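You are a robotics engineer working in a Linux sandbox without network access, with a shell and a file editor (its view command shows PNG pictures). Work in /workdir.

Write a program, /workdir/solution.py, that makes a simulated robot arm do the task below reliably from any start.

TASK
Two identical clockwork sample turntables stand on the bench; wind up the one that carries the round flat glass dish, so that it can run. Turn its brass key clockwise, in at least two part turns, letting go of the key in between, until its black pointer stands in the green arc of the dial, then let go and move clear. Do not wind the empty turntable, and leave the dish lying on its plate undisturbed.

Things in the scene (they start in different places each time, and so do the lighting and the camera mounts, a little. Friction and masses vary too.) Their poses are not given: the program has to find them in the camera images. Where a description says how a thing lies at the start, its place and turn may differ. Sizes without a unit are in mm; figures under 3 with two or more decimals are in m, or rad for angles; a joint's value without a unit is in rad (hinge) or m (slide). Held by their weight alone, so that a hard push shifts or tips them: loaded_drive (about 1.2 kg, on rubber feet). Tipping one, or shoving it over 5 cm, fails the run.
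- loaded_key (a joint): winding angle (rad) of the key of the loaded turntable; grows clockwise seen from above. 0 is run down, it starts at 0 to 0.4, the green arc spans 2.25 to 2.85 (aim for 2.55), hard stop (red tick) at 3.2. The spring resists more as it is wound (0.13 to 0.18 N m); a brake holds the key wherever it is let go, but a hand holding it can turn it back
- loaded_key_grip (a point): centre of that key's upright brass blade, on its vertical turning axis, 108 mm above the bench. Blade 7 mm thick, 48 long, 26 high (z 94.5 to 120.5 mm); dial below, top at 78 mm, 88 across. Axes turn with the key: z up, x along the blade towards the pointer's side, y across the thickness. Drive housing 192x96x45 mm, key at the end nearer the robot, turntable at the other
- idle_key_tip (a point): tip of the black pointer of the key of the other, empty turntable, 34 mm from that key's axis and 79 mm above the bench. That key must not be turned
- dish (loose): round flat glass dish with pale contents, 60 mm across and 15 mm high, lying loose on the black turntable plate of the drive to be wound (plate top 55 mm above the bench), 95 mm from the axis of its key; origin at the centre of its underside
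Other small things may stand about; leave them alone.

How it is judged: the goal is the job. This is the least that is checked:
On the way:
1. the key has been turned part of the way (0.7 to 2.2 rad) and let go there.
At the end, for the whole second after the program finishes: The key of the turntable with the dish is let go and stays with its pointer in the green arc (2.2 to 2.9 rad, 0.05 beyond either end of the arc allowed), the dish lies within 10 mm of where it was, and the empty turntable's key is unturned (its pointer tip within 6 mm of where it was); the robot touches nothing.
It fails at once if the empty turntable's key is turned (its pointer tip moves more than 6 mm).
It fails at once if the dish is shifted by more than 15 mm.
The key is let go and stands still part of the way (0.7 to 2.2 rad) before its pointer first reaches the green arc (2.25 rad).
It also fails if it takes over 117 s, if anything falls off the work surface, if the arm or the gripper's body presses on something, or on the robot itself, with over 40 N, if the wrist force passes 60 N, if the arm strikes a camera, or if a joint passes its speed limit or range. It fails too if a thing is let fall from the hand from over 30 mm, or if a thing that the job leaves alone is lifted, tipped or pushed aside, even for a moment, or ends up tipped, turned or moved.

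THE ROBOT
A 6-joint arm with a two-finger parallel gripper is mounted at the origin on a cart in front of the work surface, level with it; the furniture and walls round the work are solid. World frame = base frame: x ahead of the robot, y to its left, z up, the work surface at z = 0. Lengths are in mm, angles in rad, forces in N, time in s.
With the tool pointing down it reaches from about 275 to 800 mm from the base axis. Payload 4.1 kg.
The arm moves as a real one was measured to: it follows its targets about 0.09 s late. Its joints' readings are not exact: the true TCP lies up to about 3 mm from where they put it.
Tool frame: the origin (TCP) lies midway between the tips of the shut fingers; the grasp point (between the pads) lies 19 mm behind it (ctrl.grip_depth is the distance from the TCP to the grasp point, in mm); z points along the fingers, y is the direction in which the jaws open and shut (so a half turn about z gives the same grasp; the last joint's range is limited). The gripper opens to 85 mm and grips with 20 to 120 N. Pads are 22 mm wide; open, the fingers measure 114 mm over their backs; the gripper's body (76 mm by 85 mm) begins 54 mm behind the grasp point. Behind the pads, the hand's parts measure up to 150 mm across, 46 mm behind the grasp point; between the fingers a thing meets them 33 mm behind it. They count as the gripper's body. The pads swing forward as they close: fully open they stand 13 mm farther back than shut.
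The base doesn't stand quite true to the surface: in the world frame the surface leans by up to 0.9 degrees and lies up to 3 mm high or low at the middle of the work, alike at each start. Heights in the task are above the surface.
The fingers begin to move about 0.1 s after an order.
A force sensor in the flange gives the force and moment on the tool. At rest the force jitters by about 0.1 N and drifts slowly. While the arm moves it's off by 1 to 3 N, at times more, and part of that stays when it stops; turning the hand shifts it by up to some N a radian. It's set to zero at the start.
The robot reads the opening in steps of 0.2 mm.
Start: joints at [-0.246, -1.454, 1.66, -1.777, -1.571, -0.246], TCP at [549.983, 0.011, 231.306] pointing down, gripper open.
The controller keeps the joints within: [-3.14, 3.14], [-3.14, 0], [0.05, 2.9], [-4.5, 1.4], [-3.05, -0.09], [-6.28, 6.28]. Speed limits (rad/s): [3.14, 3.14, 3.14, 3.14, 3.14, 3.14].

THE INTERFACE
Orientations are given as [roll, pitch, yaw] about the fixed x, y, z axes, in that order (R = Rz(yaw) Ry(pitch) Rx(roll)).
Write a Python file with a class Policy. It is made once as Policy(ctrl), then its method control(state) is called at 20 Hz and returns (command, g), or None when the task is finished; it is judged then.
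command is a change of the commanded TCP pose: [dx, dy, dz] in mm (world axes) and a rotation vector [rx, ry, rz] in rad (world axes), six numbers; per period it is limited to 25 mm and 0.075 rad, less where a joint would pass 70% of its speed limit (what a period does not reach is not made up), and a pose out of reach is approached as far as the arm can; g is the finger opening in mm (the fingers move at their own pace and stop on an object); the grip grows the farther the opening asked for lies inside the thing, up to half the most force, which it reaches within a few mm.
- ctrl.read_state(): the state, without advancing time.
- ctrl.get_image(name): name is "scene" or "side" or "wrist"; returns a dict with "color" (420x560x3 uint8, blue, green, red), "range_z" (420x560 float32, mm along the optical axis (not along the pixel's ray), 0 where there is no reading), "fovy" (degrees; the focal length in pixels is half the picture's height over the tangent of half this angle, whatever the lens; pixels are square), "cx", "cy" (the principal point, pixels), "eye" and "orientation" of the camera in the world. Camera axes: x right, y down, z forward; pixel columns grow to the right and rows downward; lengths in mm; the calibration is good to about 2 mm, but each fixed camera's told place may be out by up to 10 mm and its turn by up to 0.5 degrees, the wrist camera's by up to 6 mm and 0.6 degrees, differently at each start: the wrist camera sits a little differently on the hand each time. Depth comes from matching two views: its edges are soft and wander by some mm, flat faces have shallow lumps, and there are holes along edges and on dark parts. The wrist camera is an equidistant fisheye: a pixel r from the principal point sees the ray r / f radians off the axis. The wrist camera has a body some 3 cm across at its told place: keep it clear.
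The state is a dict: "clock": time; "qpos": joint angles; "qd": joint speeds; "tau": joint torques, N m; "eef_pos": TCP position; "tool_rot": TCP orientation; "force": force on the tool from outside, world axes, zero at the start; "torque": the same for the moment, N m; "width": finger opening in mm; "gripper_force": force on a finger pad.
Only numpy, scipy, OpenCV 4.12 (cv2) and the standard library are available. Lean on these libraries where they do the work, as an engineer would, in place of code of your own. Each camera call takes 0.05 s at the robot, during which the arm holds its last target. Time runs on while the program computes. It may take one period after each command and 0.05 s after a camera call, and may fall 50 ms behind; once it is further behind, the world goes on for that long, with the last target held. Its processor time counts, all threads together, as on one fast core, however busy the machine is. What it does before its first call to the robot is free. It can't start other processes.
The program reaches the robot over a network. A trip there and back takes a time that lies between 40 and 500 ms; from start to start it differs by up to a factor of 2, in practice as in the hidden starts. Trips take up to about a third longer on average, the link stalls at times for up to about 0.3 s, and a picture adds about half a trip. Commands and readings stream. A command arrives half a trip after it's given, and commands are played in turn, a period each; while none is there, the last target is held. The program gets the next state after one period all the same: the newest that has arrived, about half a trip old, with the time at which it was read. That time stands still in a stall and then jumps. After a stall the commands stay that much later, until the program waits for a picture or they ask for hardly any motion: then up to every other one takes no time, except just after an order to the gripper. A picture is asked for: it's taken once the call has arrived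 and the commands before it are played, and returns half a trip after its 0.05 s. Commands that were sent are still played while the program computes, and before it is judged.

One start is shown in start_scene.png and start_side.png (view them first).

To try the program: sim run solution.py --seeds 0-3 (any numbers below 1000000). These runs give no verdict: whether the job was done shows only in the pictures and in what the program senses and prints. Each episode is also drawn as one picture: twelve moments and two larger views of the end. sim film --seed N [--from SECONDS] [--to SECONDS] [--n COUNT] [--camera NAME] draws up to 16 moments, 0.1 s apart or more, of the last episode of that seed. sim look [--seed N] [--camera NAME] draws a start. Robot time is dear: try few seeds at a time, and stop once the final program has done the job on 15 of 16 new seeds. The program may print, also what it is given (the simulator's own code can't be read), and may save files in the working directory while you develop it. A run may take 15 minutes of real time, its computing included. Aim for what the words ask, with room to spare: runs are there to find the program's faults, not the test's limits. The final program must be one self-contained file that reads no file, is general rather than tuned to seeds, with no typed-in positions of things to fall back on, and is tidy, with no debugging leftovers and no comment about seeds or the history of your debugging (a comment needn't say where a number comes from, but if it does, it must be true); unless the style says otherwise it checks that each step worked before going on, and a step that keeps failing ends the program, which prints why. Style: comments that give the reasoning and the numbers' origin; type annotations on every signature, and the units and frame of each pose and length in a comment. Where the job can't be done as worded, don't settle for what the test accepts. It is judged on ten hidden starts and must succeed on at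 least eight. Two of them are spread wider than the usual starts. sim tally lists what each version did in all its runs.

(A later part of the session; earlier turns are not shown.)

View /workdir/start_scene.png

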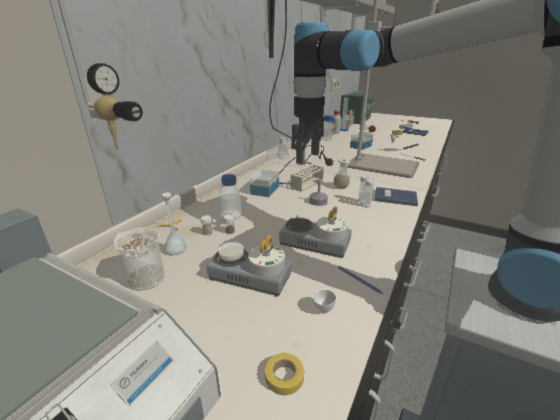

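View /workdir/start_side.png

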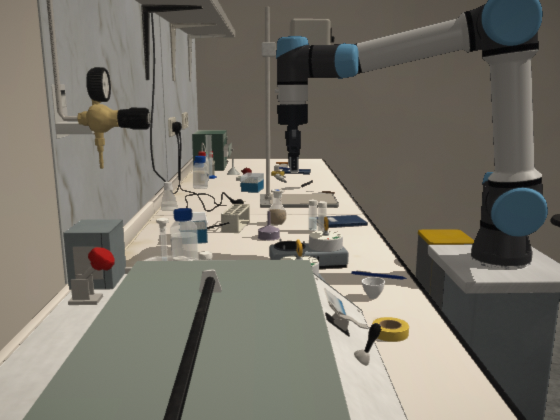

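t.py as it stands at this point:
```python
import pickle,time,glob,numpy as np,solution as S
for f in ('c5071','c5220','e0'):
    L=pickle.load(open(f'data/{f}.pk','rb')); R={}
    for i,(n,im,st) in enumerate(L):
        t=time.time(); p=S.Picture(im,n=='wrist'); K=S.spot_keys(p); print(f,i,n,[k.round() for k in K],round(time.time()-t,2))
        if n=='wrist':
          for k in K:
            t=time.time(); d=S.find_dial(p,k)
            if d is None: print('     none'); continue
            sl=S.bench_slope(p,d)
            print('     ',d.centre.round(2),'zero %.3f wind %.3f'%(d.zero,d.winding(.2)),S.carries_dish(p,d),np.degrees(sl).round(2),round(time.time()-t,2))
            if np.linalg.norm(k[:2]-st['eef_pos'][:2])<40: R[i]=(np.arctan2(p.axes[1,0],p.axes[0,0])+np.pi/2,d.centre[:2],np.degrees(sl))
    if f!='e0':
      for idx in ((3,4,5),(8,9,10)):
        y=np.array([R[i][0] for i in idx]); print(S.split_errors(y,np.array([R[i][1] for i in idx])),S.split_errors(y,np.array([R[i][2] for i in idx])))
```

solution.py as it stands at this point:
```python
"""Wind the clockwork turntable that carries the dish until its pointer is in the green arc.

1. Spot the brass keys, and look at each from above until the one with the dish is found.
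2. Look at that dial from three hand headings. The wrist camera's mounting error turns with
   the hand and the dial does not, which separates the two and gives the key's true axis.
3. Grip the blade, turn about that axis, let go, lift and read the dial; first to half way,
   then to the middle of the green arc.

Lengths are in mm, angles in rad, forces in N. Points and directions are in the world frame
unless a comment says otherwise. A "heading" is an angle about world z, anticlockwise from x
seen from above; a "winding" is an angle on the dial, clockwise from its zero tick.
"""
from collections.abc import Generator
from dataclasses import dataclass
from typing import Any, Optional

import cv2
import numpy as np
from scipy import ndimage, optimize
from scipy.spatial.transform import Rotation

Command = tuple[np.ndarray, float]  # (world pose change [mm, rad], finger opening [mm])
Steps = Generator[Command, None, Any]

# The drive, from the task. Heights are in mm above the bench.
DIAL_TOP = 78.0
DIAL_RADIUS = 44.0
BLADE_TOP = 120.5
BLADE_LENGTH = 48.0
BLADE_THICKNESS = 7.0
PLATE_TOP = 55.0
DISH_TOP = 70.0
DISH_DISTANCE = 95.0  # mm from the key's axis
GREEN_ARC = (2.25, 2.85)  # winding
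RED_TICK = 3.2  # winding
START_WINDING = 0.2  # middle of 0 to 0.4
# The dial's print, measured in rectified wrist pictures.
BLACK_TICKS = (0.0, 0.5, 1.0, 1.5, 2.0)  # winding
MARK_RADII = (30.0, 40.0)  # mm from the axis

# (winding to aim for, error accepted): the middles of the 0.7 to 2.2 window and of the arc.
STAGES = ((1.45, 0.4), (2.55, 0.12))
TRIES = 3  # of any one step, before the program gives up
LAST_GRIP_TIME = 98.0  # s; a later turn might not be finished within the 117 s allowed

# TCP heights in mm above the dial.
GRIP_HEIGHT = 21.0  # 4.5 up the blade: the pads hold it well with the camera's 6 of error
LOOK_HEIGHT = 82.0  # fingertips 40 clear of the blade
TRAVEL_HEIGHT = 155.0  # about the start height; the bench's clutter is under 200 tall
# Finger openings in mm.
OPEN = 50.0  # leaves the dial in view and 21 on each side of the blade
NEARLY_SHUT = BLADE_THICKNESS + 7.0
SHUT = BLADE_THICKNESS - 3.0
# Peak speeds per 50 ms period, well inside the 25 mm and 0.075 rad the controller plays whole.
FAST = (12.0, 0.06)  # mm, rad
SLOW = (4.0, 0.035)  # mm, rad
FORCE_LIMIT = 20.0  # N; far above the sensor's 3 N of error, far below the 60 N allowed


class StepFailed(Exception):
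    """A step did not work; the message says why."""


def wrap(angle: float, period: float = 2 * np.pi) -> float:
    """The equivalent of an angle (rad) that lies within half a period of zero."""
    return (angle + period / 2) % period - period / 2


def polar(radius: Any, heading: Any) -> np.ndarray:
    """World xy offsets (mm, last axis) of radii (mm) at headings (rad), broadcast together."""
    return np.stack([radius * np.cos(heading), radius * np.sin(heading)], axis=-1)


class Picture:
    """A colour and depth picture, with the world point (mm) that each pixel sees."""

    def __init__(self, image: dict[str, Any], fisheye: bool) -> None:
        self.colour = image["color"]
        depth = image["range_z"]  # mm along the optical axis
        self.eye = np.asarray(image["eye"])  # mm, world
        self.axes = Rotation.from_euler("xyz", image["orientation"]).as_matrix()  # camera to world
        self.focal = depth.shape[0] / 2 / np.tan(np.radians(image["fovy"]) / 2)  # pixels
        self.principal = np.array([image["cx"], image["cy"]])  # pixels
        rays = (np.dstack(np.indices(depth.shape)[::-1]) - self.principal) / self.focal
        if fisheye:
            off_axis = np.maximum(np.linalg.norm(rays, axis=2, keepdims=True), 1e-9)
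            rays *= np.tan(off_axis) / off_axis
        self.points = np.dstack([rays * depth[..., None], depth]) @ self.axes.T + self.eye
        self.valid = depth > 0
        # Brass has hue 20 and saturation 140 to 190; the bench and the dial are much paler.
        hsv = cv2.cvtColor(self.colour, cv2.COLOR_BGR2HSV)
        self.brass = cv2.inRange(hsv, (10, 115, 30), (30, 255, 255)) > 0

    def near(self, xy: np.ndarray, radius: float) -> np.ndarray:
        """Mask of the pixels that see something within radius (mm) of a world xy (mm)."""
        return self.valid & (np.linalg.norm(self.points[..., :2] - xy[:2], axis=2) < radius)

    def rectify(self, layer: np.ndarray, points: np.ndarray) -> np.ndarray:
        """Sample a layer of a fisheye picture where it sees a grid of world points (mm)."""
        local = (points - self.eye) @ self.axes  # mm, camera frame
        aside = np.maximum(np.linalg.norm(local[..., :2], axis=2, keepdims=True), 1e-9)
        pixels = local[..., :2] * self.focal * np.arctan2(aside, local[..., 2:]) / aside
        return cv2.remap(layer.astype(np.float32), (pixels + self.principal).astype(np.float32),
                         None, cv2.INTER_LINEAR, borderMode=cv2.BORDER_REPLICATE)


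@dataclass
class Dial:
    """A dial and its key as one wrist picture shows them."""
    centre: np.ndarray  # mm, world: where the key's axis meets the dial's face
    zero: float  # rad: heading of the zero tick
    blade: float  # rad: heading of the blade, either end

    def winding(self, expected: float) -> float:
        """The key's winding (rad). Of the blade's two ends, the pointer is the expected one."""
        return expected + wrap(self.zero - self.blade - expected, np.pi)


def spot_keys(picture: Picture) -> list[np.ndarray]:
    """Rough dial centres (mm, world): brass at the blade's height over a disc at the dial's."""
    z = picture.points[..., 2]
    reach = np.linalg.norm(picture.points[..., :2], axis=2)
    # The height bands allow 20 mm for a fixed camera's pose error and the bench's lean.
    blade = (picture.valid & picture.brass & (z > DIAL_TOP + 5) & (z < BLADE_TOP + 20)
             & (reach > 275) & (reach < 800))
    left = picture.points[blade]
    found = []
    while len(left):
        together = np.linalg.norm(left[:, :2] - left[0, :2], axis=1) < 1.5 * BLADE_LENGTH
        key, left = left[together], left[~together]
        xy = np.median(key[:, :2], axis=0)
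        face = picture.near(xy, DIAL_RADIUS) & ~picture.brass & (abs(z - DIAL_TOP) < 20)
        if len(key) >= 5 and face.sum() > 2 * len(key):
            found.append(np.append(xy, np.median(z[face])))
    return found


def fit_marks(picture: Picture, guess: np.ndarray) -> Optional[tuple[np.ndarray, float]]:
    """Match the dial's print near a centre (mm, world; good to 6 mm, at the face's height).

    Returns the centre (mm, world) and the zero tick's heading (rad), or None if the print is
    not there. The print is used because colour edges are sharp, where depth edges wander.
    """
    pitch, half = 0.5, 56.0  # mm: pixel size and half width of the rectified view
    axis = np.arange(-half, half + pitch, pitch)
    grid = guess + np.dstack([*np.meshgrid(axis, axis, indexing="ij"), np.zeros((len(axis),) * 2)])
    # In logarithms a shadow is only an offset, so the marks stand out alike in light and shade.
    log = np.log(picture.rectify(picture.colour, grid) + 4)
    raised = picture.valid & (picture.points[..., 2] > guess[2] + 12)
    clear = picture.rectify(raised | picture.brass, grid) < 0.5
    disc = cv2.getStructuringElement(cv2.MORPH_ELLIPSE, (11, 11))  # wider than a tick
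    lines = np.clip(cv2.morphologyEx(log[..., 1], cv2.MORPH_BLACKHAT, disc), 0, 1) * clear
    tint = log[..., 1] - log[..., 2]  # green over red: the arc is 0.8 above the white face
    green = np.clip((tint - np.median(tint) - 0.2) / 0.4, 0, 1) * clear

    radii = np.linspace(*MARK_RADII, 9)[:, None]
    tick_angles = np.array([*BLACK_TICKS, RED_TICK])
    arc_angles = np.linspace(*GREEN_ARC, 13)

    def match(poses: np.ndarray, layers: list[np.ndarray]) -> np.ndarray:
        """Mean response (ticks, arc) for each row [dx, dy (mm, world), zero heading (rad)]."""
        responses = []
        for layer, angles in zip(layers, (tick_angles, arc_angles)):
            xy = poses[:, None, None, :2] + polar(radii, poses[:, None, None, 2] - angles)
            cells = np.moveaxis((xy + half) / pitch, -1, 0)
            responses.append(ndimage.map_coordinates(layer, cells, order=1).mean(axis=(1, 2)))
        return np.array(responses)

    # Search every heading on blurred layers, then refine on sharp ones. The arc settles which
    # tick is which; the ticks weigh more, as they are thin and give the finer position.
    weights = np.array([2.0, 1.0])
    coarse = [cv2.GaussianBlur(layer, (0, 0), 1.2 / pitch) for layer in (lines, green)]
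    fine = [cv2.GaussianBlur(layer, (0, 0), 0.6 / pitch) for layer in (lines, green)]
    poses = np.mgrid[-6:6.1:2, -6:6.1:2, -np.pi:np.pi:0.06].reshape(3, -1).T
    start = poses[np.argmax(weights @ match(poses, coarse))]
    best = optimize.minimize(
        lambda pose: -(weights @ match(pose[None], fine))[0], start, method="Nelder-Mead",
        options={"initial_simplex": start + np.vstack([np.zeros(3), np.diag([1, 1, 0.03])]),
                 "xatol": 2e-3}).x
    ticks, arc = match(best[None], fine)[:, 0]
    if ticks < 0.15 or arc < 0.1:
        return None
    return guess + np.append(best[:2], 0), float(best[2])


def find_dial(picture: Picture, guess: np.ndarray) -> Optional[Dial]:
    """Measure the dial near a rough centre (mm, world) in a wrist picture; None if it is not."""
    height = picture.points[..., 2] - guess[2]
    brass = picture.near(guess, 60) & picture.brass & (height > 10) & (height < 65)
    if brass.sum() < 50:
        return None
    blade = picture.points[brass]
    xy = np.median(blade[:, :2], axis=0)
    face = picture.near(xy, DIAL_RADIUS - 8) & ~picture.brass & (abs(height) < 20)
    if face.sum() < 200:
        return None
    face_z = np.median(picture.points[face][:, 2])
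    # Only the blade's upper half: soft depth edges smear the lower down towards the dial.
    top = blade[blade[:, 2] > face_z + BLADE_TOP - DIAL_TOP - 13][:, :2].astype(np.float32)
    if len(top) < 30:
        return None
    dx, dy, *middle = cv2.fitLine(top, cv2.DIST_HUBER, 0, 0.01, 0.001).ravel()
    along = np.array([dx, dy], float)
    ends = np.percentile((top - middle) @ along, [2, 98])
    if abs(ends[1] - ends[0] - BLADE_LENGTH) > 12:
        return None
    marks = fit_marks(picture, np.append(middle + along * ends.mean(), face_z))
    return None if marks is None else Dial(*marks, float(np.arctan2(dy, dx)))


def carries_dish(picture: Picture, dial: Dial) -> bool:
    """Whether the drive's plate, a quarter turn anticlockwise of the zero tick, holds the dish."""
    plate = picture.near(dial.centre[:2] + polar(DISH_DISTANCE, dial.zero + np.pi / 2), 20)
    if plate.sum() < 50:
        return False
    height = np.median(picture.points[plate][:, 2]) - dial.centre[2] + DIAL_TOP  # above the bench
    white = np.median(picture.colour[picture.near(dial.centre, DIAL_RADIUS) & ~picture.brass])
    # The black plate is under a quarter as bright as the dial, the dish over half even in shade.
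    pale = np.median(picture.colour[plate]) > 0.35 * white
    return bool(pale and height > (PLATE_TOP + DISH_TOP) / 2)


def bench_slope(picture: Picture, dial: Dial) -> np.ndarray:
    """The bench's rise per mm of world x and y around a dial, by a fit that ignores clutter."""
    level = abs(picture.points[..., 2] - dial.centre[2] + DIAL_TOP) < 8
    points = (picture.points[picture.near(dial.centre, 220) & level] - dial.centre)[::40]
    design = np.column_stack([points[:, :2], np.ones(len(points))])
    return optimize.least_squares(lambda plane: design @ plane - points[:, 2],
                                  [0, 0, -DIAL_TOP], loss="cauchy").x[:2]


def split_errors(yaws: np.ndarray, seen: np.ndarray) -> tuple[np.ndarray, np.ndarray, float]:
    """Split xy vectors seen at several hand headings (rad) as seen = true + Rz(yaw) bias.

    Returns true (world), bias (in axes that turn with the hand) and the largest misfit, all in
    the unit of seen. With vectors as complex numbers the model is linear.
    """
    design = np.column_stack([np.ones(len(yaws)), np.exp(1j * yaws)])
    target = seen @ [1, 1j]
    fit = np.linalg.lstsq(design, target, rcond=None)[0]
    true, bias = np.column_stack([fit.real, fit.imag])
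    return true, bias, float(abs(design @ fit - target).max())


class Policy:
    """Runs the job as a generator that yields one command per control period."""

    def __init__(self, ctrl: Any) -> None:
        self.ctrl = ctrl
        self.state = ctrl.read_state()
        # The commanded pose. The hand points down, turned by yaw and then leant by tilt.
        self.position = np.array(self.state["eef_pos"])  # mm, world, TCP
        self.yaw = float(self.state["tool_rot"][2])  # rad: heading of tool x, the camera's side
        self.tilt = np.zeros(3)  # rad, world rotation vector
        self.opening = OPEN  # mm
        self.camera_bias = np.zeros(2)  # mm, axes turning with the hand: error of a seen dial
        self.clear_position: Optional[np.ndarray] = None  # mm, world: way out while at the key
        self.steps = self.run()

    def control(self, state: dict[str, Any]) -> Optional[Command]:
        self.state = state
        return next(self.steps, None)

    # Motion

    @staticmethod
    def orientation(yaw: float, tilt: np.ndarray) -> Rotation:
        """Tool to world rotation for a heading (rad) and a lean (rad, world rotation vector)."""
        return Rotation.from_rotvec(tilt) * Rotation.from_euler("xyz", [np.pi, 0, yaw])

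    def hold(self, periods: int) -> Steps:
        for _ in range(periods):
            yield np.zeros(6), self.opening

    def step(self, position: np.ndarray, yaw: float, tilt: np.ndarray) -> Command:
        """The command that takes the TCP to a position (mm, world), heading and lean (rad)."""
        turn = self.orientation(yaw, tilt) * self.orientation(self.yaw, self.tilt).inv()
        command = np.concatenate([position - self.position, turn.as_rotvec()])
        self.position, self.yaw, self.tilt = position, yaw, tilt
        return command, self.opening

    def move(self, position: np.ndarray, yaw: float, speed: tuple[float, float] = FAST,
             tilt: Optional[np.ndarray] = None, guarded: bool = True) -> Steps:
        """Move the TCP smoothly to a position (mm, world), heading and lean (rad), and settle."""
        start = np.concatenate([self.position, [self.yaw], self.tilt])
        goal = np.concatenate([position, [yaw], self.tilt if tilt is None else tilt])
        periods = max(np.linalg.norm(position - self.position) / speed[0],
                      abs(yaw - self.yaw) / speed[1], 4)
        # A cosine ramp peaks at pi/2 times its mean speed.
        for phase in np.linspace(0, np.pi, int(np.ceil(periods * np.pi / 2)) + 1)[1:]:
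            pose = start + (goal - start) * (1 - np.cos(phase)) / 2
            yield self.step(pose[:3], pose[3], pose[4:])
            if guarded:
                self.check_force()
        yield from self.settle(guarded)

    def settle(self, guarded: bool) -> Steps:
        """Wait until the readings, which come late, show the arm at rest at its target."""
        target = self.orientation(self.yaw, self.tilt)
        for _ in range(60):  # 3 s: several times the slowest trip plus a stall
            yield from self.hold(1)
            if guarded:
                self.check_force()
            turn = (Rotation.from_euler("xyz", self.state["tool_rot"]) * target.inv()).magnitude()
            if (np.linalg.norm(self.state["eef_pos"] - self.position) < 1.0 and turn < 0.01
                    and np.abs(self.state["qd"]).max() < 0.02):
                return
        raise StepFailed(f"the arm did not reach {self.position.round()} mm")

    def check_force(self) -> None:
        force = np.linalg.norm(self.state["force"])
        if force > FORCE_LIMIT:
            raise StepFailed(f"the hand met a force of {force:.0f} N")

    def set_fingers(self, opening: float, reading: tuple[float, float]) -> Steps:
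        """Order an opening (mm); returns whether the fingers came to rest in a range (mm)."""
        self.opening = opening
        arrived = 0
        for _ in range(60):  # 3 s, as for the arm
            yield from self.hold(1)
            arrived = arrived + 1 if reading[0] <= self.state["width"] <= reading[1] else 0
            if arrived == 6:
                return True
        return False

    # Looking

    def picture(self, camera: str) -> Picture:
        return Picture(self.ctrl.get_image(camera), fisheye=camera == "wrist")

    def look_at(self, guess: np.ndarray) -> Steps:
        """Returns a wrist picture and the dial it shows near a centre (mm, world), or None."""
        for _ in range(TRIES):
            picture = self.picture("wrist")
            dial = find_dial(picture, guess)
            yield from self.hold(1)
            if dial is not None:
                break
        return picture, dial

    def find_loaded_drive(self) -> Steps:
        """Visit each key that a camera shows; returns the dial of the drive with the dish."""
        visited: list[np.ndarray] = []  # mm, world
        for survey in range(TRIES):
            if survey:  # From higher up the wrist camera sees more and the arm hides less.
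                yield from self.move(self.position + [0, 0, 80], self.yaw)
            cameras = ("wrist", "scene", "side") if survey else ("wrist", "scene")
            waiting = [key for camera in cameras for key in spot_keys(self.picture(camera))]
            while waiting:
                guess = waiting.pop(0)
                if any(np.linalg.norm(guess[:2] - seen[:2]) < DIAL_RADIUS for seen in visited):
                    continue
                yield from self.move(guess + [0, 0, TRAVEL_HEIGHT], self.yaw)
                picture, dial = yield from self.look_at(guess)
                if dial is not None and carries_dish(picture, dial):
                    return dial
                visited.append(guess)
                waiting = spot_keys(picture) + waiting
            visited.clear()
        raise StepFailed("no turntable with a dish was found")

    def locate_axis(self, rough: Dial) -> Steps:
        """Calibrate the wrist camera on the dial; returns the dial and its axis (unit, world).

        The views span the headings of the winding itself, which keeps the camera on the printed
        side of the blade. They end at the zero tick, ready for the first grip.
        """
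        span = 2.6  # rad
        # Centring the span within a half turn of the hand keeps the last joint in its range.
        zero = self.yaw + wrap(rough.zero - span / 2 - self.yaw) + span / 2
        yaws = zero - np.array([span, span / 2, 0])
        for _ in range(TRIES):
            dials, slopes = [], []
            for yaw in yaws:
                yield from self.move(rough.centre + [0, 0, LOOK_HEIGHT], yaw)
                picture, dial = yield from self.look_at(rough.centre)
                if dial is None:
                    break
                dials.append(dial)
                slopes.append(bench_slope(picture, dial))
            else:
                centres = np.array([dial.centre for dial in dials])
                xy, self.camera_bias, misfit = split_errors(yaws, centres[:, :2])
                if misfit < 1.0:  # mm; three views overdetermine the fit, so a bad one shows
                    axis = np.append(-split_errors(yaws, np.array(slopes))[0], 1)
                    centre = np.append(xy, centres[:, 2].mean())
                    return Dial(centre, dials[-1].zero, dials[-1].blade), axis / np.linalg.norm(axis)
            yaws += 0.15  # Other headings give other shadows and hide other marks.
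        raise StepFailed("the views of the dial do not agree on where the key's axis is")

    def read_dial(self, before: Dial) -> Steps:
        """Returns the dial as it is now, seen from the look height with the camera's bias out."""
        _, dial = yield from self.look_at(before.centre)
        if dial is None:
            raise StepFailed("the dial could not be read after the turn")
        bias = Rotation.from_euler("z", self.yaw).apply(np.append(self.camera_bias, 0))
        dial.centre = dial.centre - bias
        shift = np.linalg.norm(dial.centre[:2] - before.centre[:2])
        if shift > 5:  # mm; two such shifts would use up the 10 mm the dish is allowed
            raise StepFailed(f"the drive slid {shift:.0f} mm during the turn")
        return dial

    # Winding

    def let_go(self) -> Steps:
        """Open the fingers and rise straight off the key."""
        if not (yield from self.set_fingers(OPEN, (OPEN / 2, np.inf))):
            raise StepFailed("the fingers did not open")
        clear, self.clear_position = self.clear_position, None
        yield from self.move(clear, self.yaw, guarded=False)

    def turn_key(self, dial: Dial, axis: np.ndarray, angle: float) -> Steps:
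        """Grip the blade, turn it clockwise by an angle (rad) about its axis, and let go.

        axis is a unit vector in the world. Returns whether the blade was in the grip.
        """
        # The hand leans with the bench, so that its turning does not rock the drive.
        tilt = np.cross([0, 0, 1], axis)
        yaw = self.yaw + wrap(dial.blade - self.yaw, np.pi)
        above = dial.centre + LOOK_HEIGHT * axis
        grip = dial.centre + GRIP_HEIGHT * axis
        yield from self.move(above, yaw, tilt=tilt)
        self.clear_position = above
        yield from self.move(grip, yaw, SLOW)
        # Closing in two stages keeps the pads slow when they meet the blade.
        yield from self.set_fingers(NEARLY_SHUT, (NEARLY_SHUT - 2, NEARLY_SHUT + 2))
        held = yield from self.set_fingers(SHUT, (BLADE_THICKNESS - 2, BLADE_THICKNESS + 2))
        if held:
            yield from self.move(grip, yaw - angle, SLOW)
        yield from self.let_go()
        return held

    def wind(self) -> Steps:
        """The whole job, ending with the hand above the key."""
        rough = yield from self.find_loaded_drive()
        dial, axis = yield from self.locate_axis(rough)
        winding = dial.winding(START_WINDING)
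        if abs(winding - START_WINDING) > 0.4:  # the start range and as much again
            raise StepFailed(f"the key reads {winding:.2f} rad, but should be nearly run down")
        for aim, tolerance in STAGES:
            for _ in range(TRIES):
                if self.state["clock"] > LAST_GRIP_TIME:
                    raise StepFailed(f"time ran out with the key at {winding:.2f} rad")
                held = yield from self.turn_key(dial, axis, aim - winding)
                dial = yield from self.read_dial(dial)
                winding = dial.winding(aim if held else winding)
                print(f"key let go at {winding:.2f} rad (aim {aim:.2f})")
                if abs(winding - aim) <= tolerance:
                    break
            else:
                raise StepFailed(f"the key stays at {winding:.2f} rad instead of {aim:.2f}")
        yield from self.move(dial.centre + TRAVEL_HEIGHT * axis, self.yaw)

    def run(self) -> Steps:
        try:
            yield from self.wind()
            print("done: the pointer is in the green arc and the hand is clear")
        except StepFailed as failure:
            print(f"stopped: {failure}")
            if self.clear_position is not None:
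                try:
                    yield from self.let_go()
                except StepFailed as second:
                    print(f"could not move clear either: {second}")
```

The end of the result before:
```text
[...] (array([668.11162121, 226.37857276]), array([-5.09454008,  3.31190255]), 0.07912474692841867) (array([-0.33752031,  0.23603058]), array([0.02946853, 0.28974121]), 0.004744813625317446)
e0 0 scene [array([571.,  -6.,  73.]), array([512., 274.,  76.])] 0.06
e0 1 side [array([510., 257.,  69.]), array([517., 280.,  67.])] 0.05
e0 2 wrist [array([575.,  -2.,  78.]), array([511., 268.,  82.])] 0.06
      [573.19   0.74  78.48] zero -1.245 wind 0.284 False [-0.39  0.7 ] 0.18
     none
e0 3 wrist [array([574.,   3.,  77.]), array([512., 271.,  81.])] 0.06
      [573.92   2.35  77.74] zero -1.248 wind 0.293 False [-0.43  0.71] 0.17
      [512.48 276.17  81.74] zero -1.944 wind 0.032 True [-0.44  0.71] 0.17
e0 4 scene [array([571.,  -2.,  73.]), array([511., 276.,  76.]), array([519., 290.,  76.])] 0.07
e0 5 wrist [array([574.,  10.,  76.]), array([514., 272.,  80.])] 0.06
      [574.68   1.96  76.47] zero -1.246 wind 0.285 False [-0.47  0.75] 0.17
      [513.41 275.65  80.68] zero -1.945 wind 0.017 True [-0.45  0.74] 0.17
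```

```bash
cd /workdir; python3 - <<'E'
s=open('solution.py').read()
s=s.replace('''        visited: list[np.ndarray] = []  # mm, world
        for survey in range(TRIES):
''','''        # The drives point away from the robot; after a quarter turn of the hand they lie along
        # the picture's wider side. Set back, the camera is nearly over the key, so that the
        # blade hides none of the print.
        yaw = -np.pi / 2
        viewpoint = np.append(polar(-CAMERA_SETBACK, yaw), TRAVEL_HEIGHT)  # mm, TCP from the dial
        for survey in range(TRIES):
            visited: list[np.ndarray] = []  # mm, world
''')
s=s.replace("yield from self.move(guess + [0, 0, TRAVEL_HEIGHT], self.yaw)","yield from self.move(guess + viewpoint, yaw)")
s=s.replace("            visited.clear()\n","")
s=s.replace("# Finger openings in mm.","CAMERA_SETBACK = 55.0  # mm; the wrist camera is told to sit 79 from the hand's axis\n# Finger openings in mm.")
open('solution.py','w').write(s)
E
sed 's/    if ticks < 0.15 or arc/    print("        score",ticks.round(2),arc.round(2))\n&/' solution.py > sdbg.py; sed 's/import pickle,time,glob,numpy as np,solution as S/import pickle,time,glob,numpy as np,sdbg as S/' t.py > t2.py; python3 t2.py | grep -E "score|none|wrist" | cut -c1-60 | paste -sd' ' | sed 's/  */ /g; s/ \(c5\|e0\)/\n\1/g'
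cat > devtail.py <<'E'

import pickle
_Base=Policy
class Policy(_Base):
    def __init__(s,ctrl):
        s.trace=[]; s.pics=[]; super().__init__(ctrl)
    def picture(s,camera):
        im=s.ctrl.get_image(camera); s.pics.append((camera,im,s.state)); return Picture(im,camera=='wrist')
    def turn_key(s,dial,axis,angle):
        print('t %.1f'%s.state['clock'],dial.centre.round(2),'zero %.3f'%dial.zero,'wind %.3f'%dial.winding(1.4),np.degrees(axis[:2]).round(2),s.camera_bias.round(1),'turn %.2f'%angle)
        return (yield from super().turn_key(dial,axis,angle))
    def read_dial(s,before):
        d=yield from super().read_dial(before); print('  shift',(d.centre-before.centre).round(2),'dzero %.3f'%(d.zero-before.zero)); return d
    def control(s,st):
        r=super().control(st); s.trace.append((st,s.position,s.yaw,s.opening))
        if r is None:
            name='data/r%d.pk'%int(s.pics[1][1]['eye'][0]*100); print(name); pickle.dump((s.pics,s.trace),open('/workdir/'+name,'wb'))
        return r
E
cat solution.py devtail.py > dev.py; sim run dev.py --seeds 0-1
```

```text
c5071 1 wrist [array([506., 21., 75.])] 0.04 score 0.31 0.07 none
c5071 2 wrist [array([506., 21., 75.])] 0.04 score 0.33 0.47
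c5071 3 wrist [array([506., 23., 75.])] 0.04 score 0.41 0.26
c5071 4 wrist [array([506., 25., 75.])] 0.04 score 0.38 0.61
c5071 5 wrist [array([513., 29., 75.])] 0.04 score 0.49 0.64
c5071 6 wrist [array([514., 30., 75.])] 0.04 score 0.36 0.56
c5071 7 wrist [array([473., 363., 77.]), array([520., 55., score 0.36 0.57 none
c5071 8 wrist [array([474., 364., 77.])] 0.04 score 0.5 0.64
c5071 9 wrist [array([466., 360., 77.])] 0.05 score 0.38 0.63
c5071 10 wrist [array([467., 356., 77.])] 0.05 score 0.44 0.31
c5220 1 wrist [array([661., 231., 73.]), array([ 524., -130 score 0.21 0.0 none score 0.25 0.54
c5220 2 wrist [array([ 522., -133., 72.])] 0.04 score 0.32 0.56
c5220 3 wrist [array([ 523., -134., 72.])] 0.04 score 0.41 0.48
c5220 4 wrist [array([ 527., -135., 72.])] 0.03 score 0.53 0.6
c5220 5 wrist [array([ 527., -139., 72.])] 0.03 score 0.45 0.63
c5220 6 wrist [array([ 528., -140., 72.]), array([664., 21 score 0.35 0.57 score 0.11 0.25 none
c5220 7 wrist [array([671., 223., 72.])] 0.04 score 0.36 0.5
c5220 8 wrist [array([670., 223., 72.])] 0.04 score 0.48 0.53
c5220 9 wrist [array([670., 228., 72.])] 0.03 score 0.38 0.52
c5220 10 wrist [array([666., 229., 72.])] 0.04 score 0.39 0.55
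e0 2 wrist [array([575., -2., 78.]), array([511., 268., 8 score 0.32 0.41 none
e0 3 wrist [array([574., 3., 77.]), array([512., 271., 8 score 0.28 0.46 score 0.27 0.19
e0 5 wrist [array([574., 10., 76.]), array([514., 272., 8 score 0.31 0.51 score 0.41 0.44
seed 0: ran (40.33 s, 0.28 s of it while the program computed)
  peaks (forces smoothed over 0.04 s; joint_speed as a share of its limit): {'wrist_N': 2.7, 'joint_speed': 0.39}
  printed:
    t 18.1 [518.22 276.52  79.89] zero -1.944 wind 0.015 [ 0.38 -0.27] [-4.4 -2.2] turn 1.44
      shift [-0.05 -0.13 -0.02] dzero 0.001
    key let go at 1.45 rad (aim 1.45)
    t 28.4 [518.16 276.39  79.87] zero -1.943 wind 1.445 [ 0.38 -0.27] [-4.4 -2.2] turn 1.10
      shift [-0.05  0.12 -0.03] dzero -0.001
    key let go at 2.54 rad (aim 2.55)
    done: the pointer is in the green arc and the hand is clear
    data/r20821.pk
seed 1: ran (27.76 s, 0.23 s of it while the program computed)
  peaks (forces smoothed over 0.04 s; joint_speed as a share of its limit): {'wrist_N': 0.19, 'joint_speed': 0.38}
  printed:
    stopped: the views of the dial do not agree on where the key's axis is
    data/r22610.pk
seed 0 drawn, picture: /workdir/pics/film_6_0.png
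seed 1 drawn, picture: /workdir/pics/film_6_1.png
2 run
```

View /workdir/pics/film_6_0.png

```bash
cd /workdir; cat > t3.py <<'E'
import pickle,sys,cv2,numpy as np
src=open('solution.py').read().replace("    if ticks < ","    print('        score',ticks.round(2),arc.round(2))\n    if ticks < ")
import types; S=types.ModuleType('S'); sys.modules['S']=S; exec(src,S.__dict__)
pics,tr=pickle.load(open(sys.argv[1],'rb')); I=[]
for n,im,st in pics:
    if n!='wrist': continue
    p=S.Picture(im,True); K=S.spot_keys(p); I.append(im['color'][80:340,150:410])
    print(round(st['clock'],1),st['eef_pos'].round(1),'yaw %.3f %.3f'%(st['tool_rot'][2],np.arctan2(p.axes[1,0],p.axes[0,0])+np.pi/2),[k.round() for k in K])
    for k in K:
        if np.linalg.norm(k[:2]-st['eef_pos'][:2])<80:
            d=S.find_dial(p,k); print('    ',d and (d.centre.round(2),round(d.zero,3),round(d.winding(1.4),3),S.carries_dish(p,d)))
while len(I)%6: I.append(I[0]*0)
cv2.imwrite('m.png',np.vstack([np.hstack(I[i:i+6]) for i in range(0,len(I),6)]))
E
python3 t3.py data/r22610.pk
```

View /workdir/m.png

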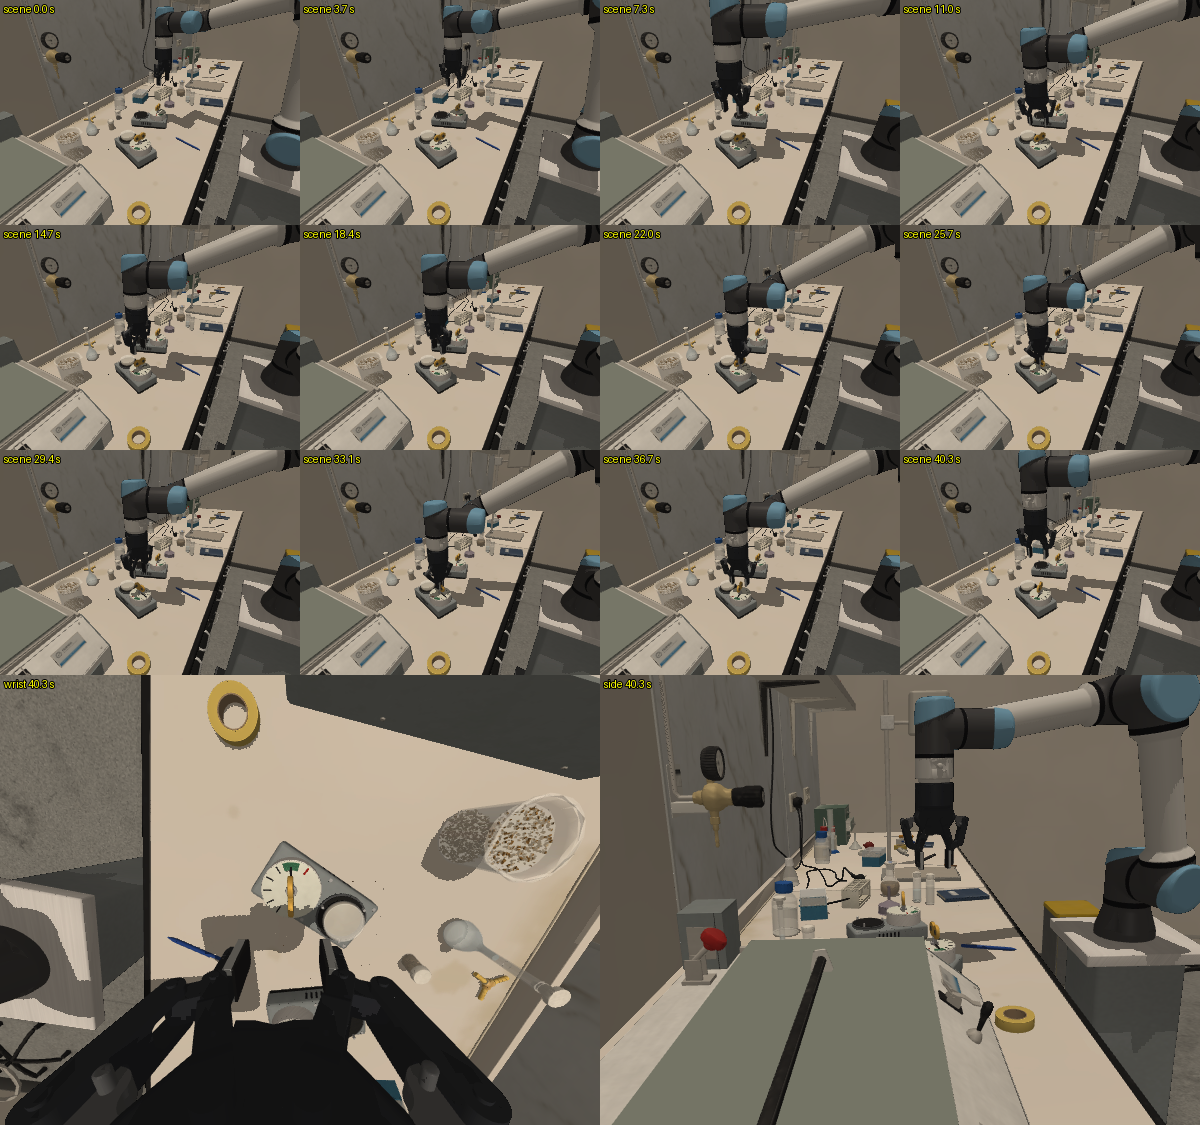

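```text
0.0 [550.    0.  231.3] yaw 0.000 -0.001 [array([587., -33.,  77.])]
        score 0.32 0.21
     (array([585.76, -33.38,  77.14]), -1.433, 0.322, True)
3.5 [586.9  22.5 232. ] yaw -1.570 4.712 [array([592., -35.,  77.])]
        score 0.35 0.18
     (array([592.99, -33.43,  77.09]), -1.434, 0.314, True)
7.9 [593.  -33.4 159.1] yaw 2.250 2.249 [array([588., -41.,  77.])]
        score 0.37 0.14
     (array([588.86, -42.41,  77.27]), -1.437, 0.315, True)
10.8 [593.  -33.4 159.1] yaw -2.734 3.549 [array([591., -40.,  77.])]
        score 0.46 0.06
     None
11.4 [593.  -33.4 159.1] yaw -2.734 3.549 [array([591., -40.,  77.])]
        score 0.46 0.06
     None
12.0 [593.  -33.4 159.1] yaw -2.734 3.549 [array([591., -40.,  77.])]
        score 0.46 0.06
     None
14.6 [593.  -33.4 159.1] yaw 2.400 2.399 [array([588., -41.,  77.])]
        score 0.38 0.14
     (array([589.56, -42.34,  77.32]), -1.436, 0.321, True)
17.5 [593.  -33.4 159.1] yaw -2.584 3.699 [array([591., -40.,  77.])]
        score 0.46 0.07
     None
18.1 [593.  -33.4 159.1] yaw -2.584 3.699 [array([592., -40.,  77.])]
        score 0.46 0.06
     None
18.6 [593.  -33.4 159.1] yaw -2.584 3.699 [array([592., -40.,  77.])]
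        score 0.46 0.06
     None
21.3 [593.  -33.4 159.1] yaw 2.550 2.549 [array([589., -41.,  77.])]
        score 0.39 0.14
     (array([590.3 , -42.24,  77.39]), -1.436, 0.32, True)
24.2 [593.  -33.4 159.1] yaw -2.435 3.849 [array([592., -40.,  77.]), array([532., 338.,  77.]), array([539., 423.,  72.])]
        score 0.46 0.06
     None
24.9 [593.  -33.4 159.1] yaw -2.434 3.849 [array([592., -40.,  77.]), array([532., 334.,  77.])]
        score 0.45 0.06
     None
25.5 [593.  -33.4 159.1] yaw -2.434 3.849 [array([592., -40.,  77.]), array([532., 336.,  77.])]
        score 0.46 0.06
     None
```

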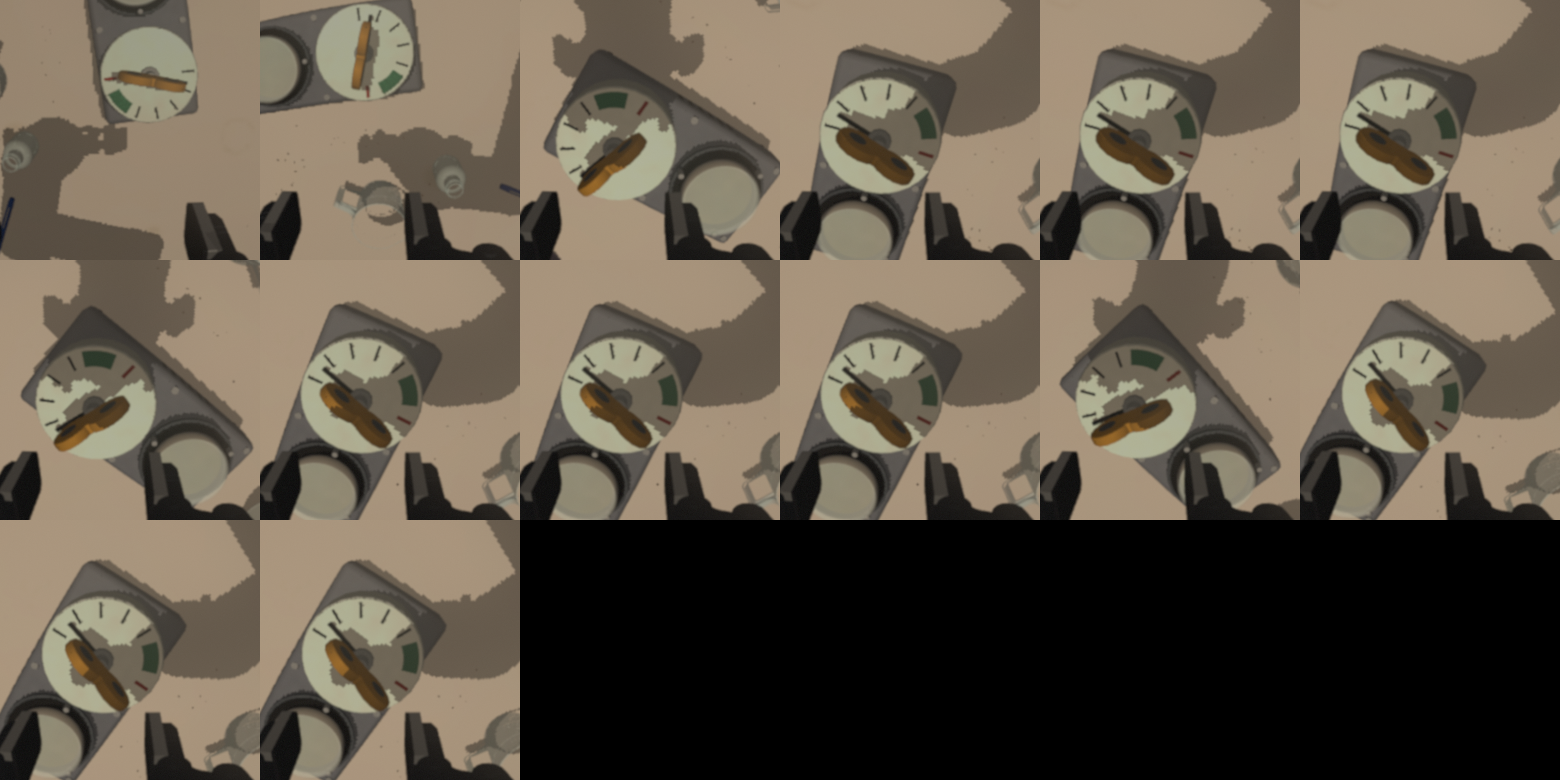

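```bash
cd /workdir; for s in $(seq 20 43); do sim look --seed $s --camera wrist; done >/dev/null; python3 -c "
import cv2,numpy as np,glob,re
f=sorted(glob.glob('pics/look_*.png'),key=lambda s:int(re.findall(r'\d+',s)[0]))[-24:]
im=[cv2.imread(x)[:290,:440] for x in f]
cv2.imwrite('m.png',np.vstack([np.hstack(im[i:i+4]) for i in range(0,24,4)]))
for I in im:
    h=cv2.cvtColor(I,cv2.COLOR_BGR2HSV); m=cv2.inRange(h,(5,115,30),(40,255,255))>0
    L=np.log(cv2.blur(I,(3,3))+4.); t=L[...,1]-L[...,2]; t2=L[...,1]-(L[...,2]+L[...,0])/2
    print(m.sum(),np.percentile(h[m][:,0],[5,50,95]),np.percentile(h[m][:,1],[25,50,90]),'bench sat',np.median(h[...,1]),np.percentile(h[...,1],90))
import pickle
pics,_=pickle.load(open('data/r22610.pk','rb')); I=pics[4][1]['color']; print(I[80+125,150+148],I[80+130,150+125],I[80+92,150+100],I[80+180,150+90])
"
```

View /workdir/m.png

```text
585 [17. 19. 22.] [144. 155. 174.] bench sat 49.0 51.0
1574 [17. 19. 22.] [155. 171. 182.] bench sat 36.0 42.0
1392 [18. 20. 25.] [150. 169. 186.] bench sat 23.0 54.0
1035 [17. 19. 21.] [155. 174. 188.] bench sat 68.0 70.0
913 [17. 19. 23.] [162. 172. 180.] bench sat 4.0 41.0
1247 [18. 19. 22.] [154. 168. 181.] bench sat 55.0 57.0
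1257 [18. 19. 22.] [153. 167. 177.] bench sat 37.0 39.0
1371 [18. 19. 21.] [155. 173. 184.] bench sat 36.0 44.0
1141 [19. 20. 23.] [145. 159. 173.] bench sat 29.0 31.0
1231 [17. 19. 21.] [155. 168. 188.] bench sat 58.0 60.0
663 [20. 21. 21.] [165. 171. 174.] bench sat 34.0 35.0
951 [17. 18. 22.] [154. 162. 188.] bench sat 41.0 57.0
941 [19. 20. 23.] [146. 160. 173.] bench sat 2.0 20.0
1552 [18. 20. 24.] [146. 166. 180.] bench sat 10.0 32.0
933 [16. 18. 19.] [162. 177. 186.] bench sat 41.0 62.0
182 [17. 19. 21.] [148.  170.5 187. ] bench sat 53.0 57.0
1171 [17. 19. 24.] [155. 173. 187.] bench sat 32.0 55.0
864 [17. 18. 23.] [147. 156. 178.] bench sat 24.0 42.0
1004 [18. 19. 24.] [129. 136. 167.] bench sat 22.0 40.0
1839 [17. 19. 24.] [154. 169. 184.] bench sat 29.0 54.0
656 [17. 18. 19.] [159.  176.5 181. ] bench sat 47.0 49.0
1015 [17. 18. 22.] [150. 172. 180.] bench sat 48.0 50.0
497 [17. 18. 23.] [125. 132. 164.] bench sat 24.0 40.0
1149 [17. 18. 21.] [164. 181. 191.] bench sat 46.0 70.0
[46 59 50] [ 85 101 110] [143 171 173] [143 170 175]
```

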